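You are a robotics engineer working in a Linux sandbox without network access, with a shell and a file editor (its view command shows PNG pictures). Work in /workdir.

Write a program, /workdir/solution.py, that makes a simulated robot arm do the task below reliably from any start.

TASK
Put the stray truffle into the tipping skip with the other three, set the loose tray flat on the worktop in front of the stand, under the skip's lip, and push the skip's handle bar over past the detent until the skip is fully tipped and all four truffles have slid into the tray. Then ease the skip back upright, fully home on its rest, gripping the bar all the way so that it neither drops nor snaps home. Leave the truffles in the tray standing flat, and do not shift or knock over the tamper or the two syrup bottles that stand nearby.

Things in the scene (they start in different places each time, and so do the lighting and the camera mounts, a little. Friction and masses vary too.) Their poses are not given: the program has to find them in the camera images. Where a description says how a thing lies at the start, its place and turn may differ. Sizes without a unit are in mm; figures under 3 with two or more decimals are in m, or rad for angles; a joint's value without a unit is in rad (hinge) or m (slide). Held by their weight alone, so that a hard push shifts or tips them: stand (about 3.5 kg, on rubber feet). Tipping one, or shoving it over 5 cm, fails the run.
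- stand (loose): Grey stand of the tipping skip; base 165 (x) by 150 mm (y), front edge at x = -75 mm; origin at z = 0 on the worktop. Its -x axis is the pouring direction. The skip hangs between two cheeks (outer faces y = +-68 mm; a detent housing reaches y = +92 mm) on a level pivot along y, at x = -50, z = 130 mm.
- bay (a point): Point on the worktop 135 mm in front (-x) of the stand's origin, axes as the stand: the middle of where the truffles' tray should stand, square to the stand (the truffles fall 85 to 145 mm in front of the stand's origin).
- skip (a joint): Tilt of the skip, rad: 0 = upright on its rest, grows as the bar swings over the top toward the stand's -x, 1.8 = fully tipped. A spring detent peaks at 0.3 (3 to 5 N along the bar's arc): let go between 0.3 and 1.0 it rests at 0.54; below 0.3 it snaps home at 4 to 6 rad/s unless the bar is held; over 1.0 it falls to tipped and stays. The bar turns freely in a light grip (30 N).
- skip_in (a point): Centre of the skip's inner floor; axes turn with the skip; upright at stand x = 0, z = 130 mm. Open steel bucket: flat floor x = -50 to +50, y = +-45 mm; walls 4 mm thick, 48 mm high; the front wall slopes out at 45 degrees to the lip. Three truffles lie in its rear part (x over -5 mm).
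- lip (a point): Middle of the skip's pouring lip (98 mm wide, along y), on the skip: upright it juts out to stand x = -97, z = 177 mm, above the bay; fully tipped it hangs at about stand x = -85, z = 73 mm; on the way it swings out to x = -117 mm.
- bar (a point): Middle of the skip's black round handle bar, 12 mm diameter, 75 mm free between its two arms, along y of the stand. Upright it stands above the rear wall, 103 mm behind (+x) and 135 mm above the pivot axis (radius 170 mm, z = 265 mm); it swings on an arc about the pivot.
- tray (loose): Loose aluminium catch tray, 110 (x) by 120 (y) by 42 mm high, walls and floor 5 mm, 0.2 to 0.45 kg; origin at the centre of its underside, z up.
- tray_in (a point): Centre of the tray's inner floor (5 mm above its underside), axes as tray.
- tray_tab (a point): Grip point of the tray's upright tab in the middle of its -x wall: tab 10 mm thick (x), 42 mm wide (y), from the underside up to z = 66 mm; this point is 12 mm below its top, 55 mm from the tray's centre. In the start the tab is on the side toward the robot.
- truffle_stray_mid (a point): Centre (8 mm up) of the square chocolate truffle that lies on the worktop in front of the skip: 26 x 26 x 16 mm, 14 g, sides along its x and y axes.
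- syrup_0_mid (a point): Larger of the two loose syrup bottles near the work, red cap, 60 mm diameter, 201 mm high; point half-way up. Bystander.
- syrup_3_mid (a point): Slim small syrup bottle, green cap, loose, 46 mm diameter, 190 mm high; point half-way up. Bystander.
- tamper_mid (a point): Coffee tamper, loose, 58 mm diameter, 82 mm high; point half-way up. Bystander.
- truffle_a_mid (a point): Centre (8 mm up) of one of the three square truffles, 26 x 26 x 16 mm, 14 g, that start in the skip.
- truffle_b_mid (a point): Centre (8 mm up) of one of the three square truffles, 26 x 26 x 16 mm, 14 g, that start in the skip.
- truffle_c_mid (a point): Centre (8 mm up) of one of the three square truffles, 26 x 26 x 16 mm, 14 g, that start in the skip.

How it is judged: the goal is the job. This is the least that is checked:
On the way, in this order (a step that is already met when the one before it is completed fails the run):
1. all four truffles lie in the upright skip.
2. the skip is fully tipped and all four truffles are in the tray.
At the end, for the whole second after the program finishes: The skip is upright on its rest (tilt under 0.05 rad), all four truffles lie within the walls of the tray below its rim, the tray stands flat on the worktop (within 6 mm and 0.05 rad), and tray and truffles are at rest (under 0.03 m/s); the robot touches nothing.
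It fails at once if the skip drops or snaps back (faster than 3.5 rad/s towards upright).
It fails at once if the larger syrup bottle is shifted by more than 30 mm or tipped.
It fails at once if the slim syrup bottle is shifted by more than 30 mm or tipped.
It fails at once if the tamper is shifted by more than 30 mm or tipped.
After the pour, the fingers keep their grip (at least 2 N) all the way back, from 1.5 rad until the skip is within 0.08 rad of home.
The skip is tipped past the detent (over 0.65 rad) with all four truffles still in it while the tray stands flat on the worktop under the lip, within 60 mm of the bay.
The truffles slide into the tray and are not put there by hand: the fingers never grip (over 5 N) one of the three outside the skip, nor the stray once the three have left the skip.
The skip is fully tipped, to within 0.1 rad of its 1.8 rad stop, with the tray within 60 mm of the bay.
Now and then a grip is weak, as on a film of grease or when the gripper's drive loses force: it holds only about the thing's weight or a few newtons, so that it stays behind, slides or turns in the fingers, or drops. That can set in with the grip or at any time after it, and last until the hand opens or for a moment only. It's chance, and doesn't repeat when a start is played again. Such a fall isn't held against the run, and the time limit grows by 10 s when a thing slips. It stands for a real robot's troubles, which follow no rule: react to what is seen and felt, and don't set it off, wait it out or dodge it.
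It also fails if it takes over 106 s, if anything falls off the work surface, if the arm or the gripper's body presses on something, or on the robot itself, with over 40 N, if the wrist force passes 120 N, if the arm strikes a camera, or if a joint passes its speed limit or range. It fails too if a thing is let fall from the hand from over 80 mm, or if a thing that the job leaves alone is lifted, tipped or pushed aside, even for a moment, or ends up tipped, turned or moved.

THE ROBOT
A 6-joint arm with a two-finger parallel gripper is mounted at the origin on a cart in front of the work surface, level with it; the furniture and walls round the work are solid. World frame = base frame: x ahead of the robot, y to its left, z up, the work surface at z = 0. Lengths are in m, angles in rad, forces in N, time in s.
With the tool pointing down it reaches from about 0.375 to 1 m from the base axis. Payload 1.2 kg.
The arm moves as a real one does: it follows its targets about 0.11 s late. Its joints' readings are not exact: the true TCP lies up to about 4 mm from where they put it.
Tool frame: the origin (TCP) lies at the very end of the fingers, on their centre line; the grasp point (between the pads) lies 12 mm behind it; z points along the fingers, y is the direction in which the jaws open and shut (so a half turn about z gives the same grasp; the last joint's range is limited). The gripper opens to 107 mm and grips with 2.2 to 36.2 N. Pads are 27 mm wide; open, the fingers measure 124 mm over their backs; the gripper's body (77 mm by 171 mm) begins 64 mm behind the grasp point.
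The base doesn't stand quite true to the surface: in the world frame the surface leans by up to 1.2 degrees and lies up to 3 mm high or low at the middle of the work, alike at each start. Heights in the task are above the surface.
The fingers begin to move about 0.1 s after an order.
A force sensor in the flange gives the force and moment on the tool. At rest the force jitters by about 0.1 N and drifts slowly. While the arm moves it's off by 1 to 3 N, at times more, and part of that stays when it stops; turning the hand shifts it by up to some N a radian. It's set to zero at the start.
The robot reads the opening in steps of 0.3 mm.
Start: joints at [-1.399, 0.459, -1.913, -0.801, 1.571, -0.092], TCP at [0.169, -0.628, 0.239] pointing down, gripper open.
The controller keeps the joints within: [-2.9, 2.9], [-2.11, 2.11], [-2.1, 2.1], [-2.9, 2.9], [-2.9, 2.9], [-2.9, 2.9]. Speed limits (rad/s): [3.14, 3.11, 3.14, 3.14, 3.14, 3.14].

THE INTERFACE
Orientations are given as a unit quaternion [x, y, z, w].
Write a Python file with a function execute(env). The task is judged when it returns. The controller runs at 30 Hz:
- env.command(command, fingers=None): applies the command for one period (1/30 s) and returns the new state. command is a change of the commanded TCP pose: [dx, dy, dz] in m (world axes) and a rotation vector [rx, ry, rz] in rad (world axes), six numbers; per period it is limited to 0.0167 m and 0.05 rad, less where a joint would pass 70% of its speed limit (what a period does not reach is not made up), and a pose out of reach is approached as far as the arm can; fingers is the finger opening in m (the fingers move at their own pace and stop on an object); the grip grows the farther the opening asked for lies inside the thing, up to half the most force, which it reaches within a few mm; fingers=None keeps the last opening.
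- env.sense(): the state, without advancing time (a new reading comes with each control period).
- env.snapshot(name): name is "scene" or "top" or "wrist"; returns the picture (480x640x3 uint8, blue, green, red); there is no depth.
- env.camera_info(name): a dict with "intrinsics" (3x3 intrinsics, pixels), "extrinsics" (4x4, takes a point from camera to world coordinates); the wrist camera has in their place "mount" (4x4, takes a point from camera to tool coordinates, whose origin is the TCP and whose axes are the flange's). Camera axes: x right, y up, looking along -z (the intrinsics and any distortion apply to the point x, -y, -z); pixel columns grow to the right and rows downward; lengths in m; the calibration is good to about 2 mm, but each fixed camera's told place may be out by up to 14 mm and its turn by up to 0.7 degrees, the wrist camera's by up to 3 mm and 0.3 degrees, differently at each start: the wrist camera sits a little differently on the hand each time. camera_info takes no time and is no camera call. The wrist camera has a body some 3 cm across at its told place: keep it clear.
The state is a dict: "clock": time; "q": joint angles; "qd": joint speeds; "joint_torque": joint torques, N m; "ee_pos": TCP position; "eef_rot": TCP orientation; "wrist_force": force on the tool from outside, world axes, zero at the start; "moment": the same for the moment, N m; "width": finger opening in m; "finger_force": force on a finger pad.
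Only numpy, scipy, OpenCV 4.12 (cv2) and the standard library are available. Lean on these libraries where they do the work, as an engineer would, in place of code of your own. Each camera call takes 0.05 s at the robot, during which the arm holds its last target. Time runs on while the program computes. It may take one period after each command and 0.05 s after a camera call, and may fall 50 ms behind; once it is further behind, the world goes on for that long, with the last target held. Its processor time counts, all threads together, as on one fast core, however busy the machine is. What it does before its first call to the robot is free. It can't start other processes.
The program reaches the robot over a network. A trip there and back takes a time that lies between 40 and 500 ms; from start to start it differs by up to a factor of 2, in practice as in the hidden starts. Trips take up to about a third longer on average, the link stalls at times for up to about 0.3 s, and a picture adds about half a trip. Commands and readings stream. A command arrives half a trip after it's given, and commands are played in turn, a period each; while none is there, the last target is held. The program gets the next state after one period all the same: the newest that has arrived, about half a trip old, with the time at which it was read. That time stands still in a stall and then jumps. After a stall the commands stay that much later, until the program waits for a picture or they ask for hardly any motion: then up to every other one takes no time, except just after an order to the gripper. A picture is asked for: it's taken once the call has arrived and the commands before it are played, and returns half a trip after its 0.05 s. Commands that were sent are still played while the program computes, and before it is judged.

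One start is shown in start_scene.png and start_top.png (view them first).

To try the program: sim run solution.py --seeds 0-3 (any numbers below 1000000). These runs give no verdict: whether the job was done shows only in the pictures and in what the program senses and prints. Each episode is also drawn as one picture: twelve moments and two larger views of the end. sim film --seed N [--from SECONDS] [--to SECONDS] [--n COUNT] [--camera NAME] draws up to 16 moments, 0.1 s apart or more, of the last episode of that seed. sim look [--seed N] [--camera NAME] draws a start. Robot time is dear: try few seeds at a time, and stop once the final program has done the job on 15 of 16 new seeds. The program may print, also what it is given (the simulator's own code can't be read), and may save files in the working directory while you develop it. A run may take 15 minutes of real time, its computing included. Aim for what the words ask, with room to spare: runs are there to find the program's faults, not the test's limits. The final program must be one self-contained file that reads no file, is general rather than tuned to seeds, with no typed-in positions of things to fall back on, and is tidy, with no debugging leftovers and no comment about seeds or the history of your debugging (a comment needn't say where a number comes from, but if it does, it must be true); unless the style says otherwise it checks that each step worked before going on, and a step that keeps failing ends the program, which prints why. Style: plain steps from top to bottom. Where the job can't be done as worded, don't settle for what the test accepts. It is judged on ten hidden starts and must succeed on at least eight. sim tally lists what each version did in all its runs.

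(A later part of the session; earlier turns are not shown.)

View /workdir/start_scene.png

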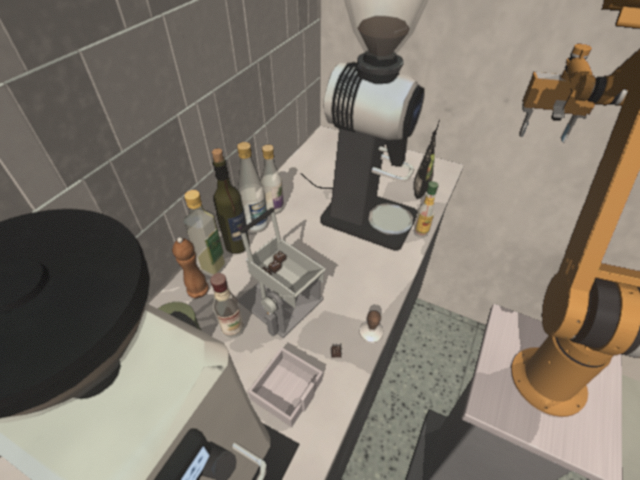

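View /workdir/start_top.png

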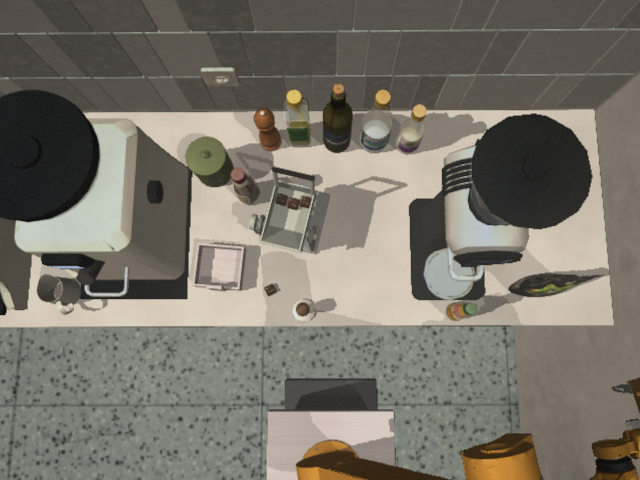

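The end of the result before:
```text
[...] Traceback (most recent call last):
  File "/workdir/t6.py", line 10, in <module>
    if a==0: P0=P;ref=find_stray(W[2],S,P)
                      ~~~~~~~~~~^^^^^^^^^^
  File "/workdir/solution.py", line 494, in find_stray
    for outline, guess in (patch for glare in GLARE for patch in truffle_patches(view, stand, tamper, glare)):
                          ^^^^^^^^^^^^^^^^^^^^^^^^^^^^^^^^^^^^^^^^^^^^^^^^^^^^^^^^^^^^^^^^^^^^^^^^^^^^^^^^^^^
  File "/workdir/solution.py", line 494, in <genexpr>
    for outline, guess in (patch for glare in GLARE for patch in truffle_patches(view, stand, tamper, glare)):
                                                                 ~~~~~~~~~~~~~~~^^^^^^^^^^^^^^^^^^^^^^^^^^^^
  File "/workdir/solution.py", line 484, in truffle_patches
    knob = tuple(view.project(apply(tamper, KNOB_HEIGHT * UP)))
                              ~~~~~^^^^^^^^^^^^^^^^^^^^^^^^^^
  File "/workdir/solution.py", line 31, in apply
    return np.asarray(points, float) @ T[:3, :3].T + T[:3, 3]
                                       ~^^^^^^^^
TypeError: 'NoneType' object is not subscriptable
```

```bash
cd /workdir && cat t6.py; cat t5.py; cat ov.py; grep -n "GLARE" solution.py; sed -n '/^def brown_mask/,/^def load_stray/p' solution.py | head -220
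```

```text
from solution import *
import pickle,glob,os
np.set_printoptions(precision=1,suppress=True,linewidth=250)
for f in sorted(glob.glob('d/r_*'),key=os.path.getmtime):
    L,V,EV=pickle.load(open(f,'rb'));S=dict(EV)['locate_stand'];M=true_mount(V[1][1],V[1][2]);out=[];ref=None
    i2=[i for i in range(4,len(V)) if norm(V[i][3]['q']-V[3][3]['q'])<.1][0]
    for a in (0,.25,.4):
        W={i:View(V[i][1]*(1-a)+a*V[i][1].mean((0,1))*1.2+(a>0)*np.random.randn(480,640,3),V[i][2]['intrinsics'],forward(V[i][3]['q']+JOINT_ERROR)@M,PAST_THE_HAND) for i in (1,2,3,i2)}
        P=find_tamper(W[1],S)
        if a==0: P0=P;ref=find_stray(W[2],S,P)
        r=find_stray(W[1],S,P0)
        out.append('P%s T%s d%s'%(P is not None and round(1e3*norm((P-P0)[:3,3]),1),r is not None and np.r_[(r-ref)[:2,3]*1e3,(np.degrees(yaw_of(r)-yaw_of(ref))+45)%90-45],[int(1e6*(chocolate_in_skip(W[i2],S,g)-chocolate_in_skip(W[3],S,g))) for g in GLARE]))
    print(f[4:8],int(1e6*chocolate_in_skip(View(V[3][1],W[3].K,forward(V[3][3]['q']+JOINT_ERROR)@M,PAST_THE_HAND),S,GLARE[2])),' | '.join(out))
from solution import *
import pickle,glob,os
for f in sorted(glob.glob('d/r_*'),key=os.path.getmtime):
    L,V,EV=pickle.load(open(f,'rb'));S=dict(EV)['locate_stand'];M=true_mount(V[1][1],V[1][2]);v=View(V[1][1],V[1][2]['intrinsics'],forward(V[1][3]['q']+JOINT_ERROR)@M,PAST_THE_HAND)
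    print(f,[(int(1e6*cv2.contourArea(v.on_plane(o,S,.06))),round(cv2.contourArea(o)/np.pi/cv2.minEnclosingCircle(o)[1]**2,2)) for o,p in brown_things(v,S,.06,0,1)],find_tamper(v,S)[:2,3])
from solution import *
import pickle,sys
R=[]
for h in sys.argv[1:]:
    L,V,EV=pickle.load(open(f'd/r_{h}.pkl','rb'));M=true_mount(V[1][1],V[1][2]);O=[]
    for i in (1,3,5,-1):
        v=View(V[i][1],V[i][2]['intrinsics'],M,PAST_THE_HAND);o=cv2.convertScaleAbs(V[i][1],alpha=1.3);cv2.drawContours(o,cv2.findContours(brown_mask(v,True),1,1)[0],-1,(0,255,0));O.append(o[60:400,100:600])
    R.append(np.hstack(O))
cv2.imwrite('m.png',np.vstack(R))
307:GLARE = [None, (0.6, 0.07), (0.78, 0.035)]
439:    """The pixels that are chocolate or wood, allowing for one of the degrees of GLARE."""
478:             for glare in GLARE for outline, place in brown_things(view, stand, KNOB_HEIGHT, 680e-6, 1600e-6, glare)]
494:    for outline, guess in (patch for glare in GLARE for patch in truffle_patches(view, stand, tamper, glare)):
669:                   for glare in GLARE):
989:    in_tray = brown_area(view, tray @ pose(0.02 * UP), 0.055, 0.06, GLARE[-1])
def brown_mask(view, glare=None):
    """The pixels that are chocolate or wood, allowing for one of the degrees of GLARE."""
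    pixels = view.image[::8, ::8].reshape(-1, 3)
    white = np.median(pixels[pixels[:, 1] >= np.percentile(pixels[:, 1], 60)], axis=0)
    blue, green, red = cv2.split(cv2.GaussianBlur(view.image, (0, 0), 0.8) * (white.mean() / white))
    brown = (red > 1.1 * green + 1) & (red > 1.16 * blue + 2) & (green < 0.75 * white.mean())
    if glare:
        darkness, tint = glare
        surround = cv2.morphologyEx(green, cv2.MORPH_CLOSE, np.ones((45, 45), np.uint8))
        dark_spot = green < darkness * np.minimum(surround, darkness * white.mean())
        brown |= dark_spot & (red > (1 + tint / 2) * green) & (red > (1 + tint) * blue)
    mask = cv2.medianBlur(brown.astype(np.uint8) * view.usable, 3)
    return cv2.morphologyEx(mask, cv2.MORPH_CLOSE, np.ones((5, 5), np.uint8))


def brown_area(view, frame, half_x, half_y, glare=None):
    """Brown area, in m^2, on a level rectangle about the origin of a frame."""
    grid = np.mgrid[-half_x:half_x:80j, -half_y:half_y:80j, 0:1][..., 0].transpose(1, 2, 0)
    return sample(brown_mask(view, glare), view.project(apply(frame, grid))).mean() * 4 * half_x * half_y


def brown_things(view, stand, z, smallest, largest, glare=None):
    """(outline, pose on the worktop) of the whole, compact brown patches with such an area at height z."""
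    inner = cv2.erode(view.usable, np.ones((7, 7), np.uint8), borderValue=0)
    things = []
    for outline in outlines(brown_mask(view, glare)):
        flat = view.on_plane(outline, stand, z)
        place = stand @ pose((*centroid(flat), 0))
        in_skip = box_distance(centroid(view.on_plane(outline, stand, 0.138)), (-0.1, -0.05), (0.06, 0.05)) < 0
        in_area = box_distance(place[:2, 3], (AREA_X[0], AREA_Y[0]), (stand[0, 3] - 0.03, AREA_Y[1])) < 0
        sides = cv2.minAreaRect(flat)[1]
        whole = inner[outline[:, 1], outline[:, 0]].all() and max(sides) < 2 * min(sides)
        if whole and in_area and not in_skip and smallest < cv2.contourArea(flat) < largest:
            things.append((outline, place))
    return things


def find_tamper(view, stand):
    """Pose of the tamper, from its round wooden knob; None if it is not in sight."""
    knobs = [(cv2.contourArea(outline) / np.pi / cv2.minEnclosingCircle(outline)[1] ** 2, place)
             for glare in GLARE for outline, place in brown_things(view, stand, KNOB_HEIGHT, 680e-6, 1600e-6, glare)]
    roundness, place = max(knobs, key=lambda knob: knob[0], default=(0, None))
    return place if roundness > 0.8 else None


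def truffle_patches(view, stand, tamper, glare=None):
    knob = tuple(view.project(apply(tamper, KNOB_HEIGHT * UP)))
    return [(outline, place) for outline, place in brown_things(view, stand, 0.008, 330e-6, 1200e-6, glare)
            if cv2.pointPolygonTest(outline, knob, False) < 0]


def find_stray(view, stand, tamper):
    """Pose of a truffle outside the skip, by fitting a box to its outline; None if there is none in sight."""
    angles = np.linspace(0, 2 * np.pi, 32, endpoint=False)
    directions = np.array([np.cos(angles), np.sin(angles)])
    found = []
    for outline, guess in (patch for glare in GLARE for patch in truffle_patches(view, stand, tamper, glare)):
        def misfit(p):
            corners = apply(guess @ pose((p[0], p[1], 0), p[2]), TRUFFLE_CORNERS * (p[3], p[3], 1))
            widths = (view.project(corners) @ directions).max(axis=0) - (outline @ directions).max(axis=0)
            return np.r_[widths, 20 * (p[3] - 0.85)]  # its rounded corners make it look smaller than the box
        for yaw in (-0.5, 0, 0.5):
            fit = least_squares(misfit, (0, 0, yaw, 0.85), x_scale=(0.01, 0.01, 1, 1))
            found.append((fit.cost, guess @ pose((*fit.x[:2], 0), fit.x[2])))
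    return min(found, key=lambda f: f[0])[1] if found else None


# ------------------------------------------------------------------ looking around

OVERVIEW = pose((0.45, 0.08, TRAVEL_HEIGHT), pitch=-0.1) @ JAWS_Y
OTHER_OVERVIEWS = [shifted(OVERVIEW, (0, y, 0)) for y in (0.1, -0.08)]
# Viewpoints in the stand's frame.
INTO_SKIP = pose((-0.05, 0.01, 0.34), pitch=-0.35) @ JAWS_Y
ALONG_SKIP = pose((-0.09, 0.03, 0.34), pitch=-0.3) @ JAWS_X
OVER_BAY = pose((-0.19, 0.04, 0.25), pitch=-0.2) @ JAWS_X


def viewpoint(stand, local):
    """A viewpoint given in the stand's frame, moved sideways if the wrist needs more room."""
    options = [shifted(stand @ local, (0, y, 0)) for y in np.arange(0, 0.1, 0.01)]
    return max(options, key=lambda T: min(clearance(T, []), 0.02))


def fold_wrist(robot):
    """Swings in close to the base, past the grinder, folding the wrist inwards so as to reach the near worktop."""
    waypoints = [robot.state["q"], (-1.25, 0, -1.9, 0.6, 0.9, 0), (-0.6, -0.05, -1.9, 1.5, 0, 0),
                 (-0.05, 0.15, -1.8, 2.1, -0.9, 0), joints_for(OVERVIEW) - JOINT_ERROR]
    joints = PchipInterpolator(np.linspace(0, 1, len(waypoints)), waypoints)
    for T in paced(lambda s: forward(joints(s)), 0.42):
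        robot.send(T)
    robot.step(OVERVIEW)
    robot.resting_force()
    if np.abs(robot.state["q"] - waypoints[-1]).max() > 0.3:
        raise Failed("the wrist did not fold over")
    # The controller's target strays a little on the way through the wrist's singularity.
    robot.sent, robot.target = forward(robot.state["q"]), robot.tool


def scan(robot, view, find, name):
    """Returns find(view), trying further viewpoints if this view does not show the thing."""
    thing = find(view)
    for other in OTHER_OVERVIEWS:
        if thing is None:
            thing = find(robot.look(other))
    if thing is None:
        raise Failed(f"cannot see the {name}")
    return thing


def locate_stand(robot, top):
    """The stand's pose, and the view into the skip from which it was taken."""
    rough = search(top, SKIP_STRIPS)
    views = [robot.look(viewpoint(rough, local)) for local in (ALONG_SKIP, INTO_SKIP)]
    stand = best_fit(views, SKIP_EDGES, [search(view, SKIP_STRIPS) for view in views])
    if stand is None:
        raise Failed("cannot make out the skip")
    return stand, views[1]


def over_tray(tray):
    """A viewpoint for the tray, kept within easy reach."""
    x, y = np.clip(tray[:2, 3] - (0.07, 0.07), (0.42, 0), (0.53, 0.22))
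    return pose((x, y, 0.3), pitch=-0.15) @ JAWS_X


def locate_tray(robot, stand, overview):
    for other in [None] + OTHER_OVERVIEWS:
        if other is not None:
            overview = robot.look(other)
        rough = search(overview, TRAY_STRIPS, stand)
        close = robot.look(over_tray(rough))
        tray = best_fit([overview, close], TRAY_EDGES, [rough, search(close, TRAY_STRIPS, stand)])
        if tray is not None:
            return tray
    raise Failed("cannot see the tray standing flat")


def chocolate_in_skip(view, stand, glare=None):
    return brown_area(view, stand @ pose((0, 0, 0.14)), 0.062, 0.047, glare)


def skip_tilt(view, stand):
    """Of the tilts at which the skip can rest, the one where its edges and its black bar best match the view."""
    def match(tilt):
        skip = tipped(stand, tilt)
        bar = view.project(apply(skip, np.linspace(BAR - (0, 0.04, 0), BAR + (0, 0.04, 0), 12)))
        brightness = np.percentile(sample(view.log, bar[None]), 80)
        edges = edge_scorer(view, SKIP_EDGES, skip)(skip, np.outer(np.linspace(-0.002, 0.002, 5), stand[:3, 1]))
        return edges.max() - 0.2 * (brightness if brightness > 0 else 5)
    return max(np.r_[-0.02:0.021:0.01, 0.46:0.62:0.01, FULL_TILT - 0.03:FULL_TILT + 0.031:0.01], key=match)


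# ------------------------------------------------------------------ the stray truffle

# Straight down first, then slanting: (offset of the start from the grasp, greatest pitch, greatest roll).
WAYS_DOWN = [((0, 0), 0.6, 0.14), ((-0.03, 0.04), 0.6, 0.14), ((0, 0.03), 0.6, 0.25), ((-0.03, 0.09), 0.9, 0.25),
             ((-0.08, 0), 0.9, 0.25)]


def truffle_grasp(truffle, obstacles):
    """Poses (above, near, grasp) with room round the hand and wrist, in an attitude close to that used in the skip."""
    options = []
    for offset, most_pitch, most_roll in WAYS_DOWN:
        for quarter, pitch, roll in product(range(4), np.arange(-most_pitch, 0.61, 0.15), (0, -most_roll, most_roll)):
            height = 0.0015 + 0.012 * abs(np.sin(pitch)) + 0.018 * abs(roll)  # the fingertips just clear the worktop
            grasp = truffle @ pose(height * UP, quarter * np.pi / 2, pitch, roll) @ JAWS_Y
            near, above = shifted(grasp, 0.03 * UP), at_height(shifted(grasp, (*offset, 0)), OVER_SKIP)
            turn = abs(yaw_of(grasp @ JAWS_Y))
            if turn < 2.2 and (room := clearance(grasp, obstacles)) > ROOM:
                way = [between(near, above, s) for s in (0, 0.15, 0.3, 0.5, 0.75, 1)]
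                room = min(room, *(clearance(T, obstacles) for T in way))
                merit = min(room, 0.016) - 0.002 * turn - 0.01 * abs(pitch + 0.15) - 0.1 * abs(roll)
                options.append((room > ROOM, merit, (above, near, grasp)))
        if any(merit > 0.003 for _, merit, _ in options):
            break
    if not any(fits for fits, *_ in options):
        raise Failed("there is no room for the hand at the stray truffle")
    return max(options, key=lambda option: option[:2])[2]


def pick_truffle(robot, stand, tamper, truffle, obstacles):
    """Picks the truffle up. Returns its pose in the hand, or None if it is not held."""
    above, near, grasp = truffle_grasp(truffle, obstacles)
    closer = find_stray(robot.look(above), stand, tamper)
    if closer is not None and norm(correction := (closer - truffle)[:3, 3]) < ROOM:
        truffle, near, grasp = (shifted(T, correction) for T in (truffle, near, grasp))
    robot.set_fingers(TRUFFLE_OPENING)
    robot.move(near, 0.25)
    robot.approach(grasp, 0.04)
    if robot.target[2, 3] < grasp[2, 3] + 0.005:
        robot.grip()
    robot.move(near, 0.12)
    robot.resting_force()
    held = robot.grips(0.013, 0.032)
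    if not held:
        if robot.has(0.013, 0.042):
            robot.approach(shifted(grasp, 0.002 * UP))
        robot.open_fingers(TRUFFLE_OPENING)
        robot.move(near, 0.12)
    robot.move(above)
    return inv(grasp) @ truffle if held else None


def lay_in_skip(robot, stand, in_hand):
    """Sets the held truffle down on the free front part of the skip's floor. False if it was lost on the way."""
    options = []
    for roll in (0, -0.05, -0.1, -0.15):
        attitude = pose(pitch=-0.3, roll=roll) @ JAWS_Y
        corners = apply(attitude @ in_hand, TRUFFLE_CORNERS)
        lowest = min(corners[:, 2].min(), 0.03 * roll - 0.005)
        options.append(stand @ shifted(attitude, (-0.036 - corners[:, 0].mean(), 0, 0.132 - lowest)))
    release = max(options, key=lambda T: min(clearance(at_height(T, OVER_SKIP), []), 0.012))
    robot.move(at_height(release, OVER_SKIP))
    robot.move(shifted(release, 0.025 * UP))
    if robot.has(0.013, 0.042):
        robot.approach(release, 0.04, 4.0)
    arrived = robot.has(0.013, 0.042)
    robot.open_fingers(TRUFFLE_OPENING)
    robot.rise(OVER_SKIP)
    return arrived
```

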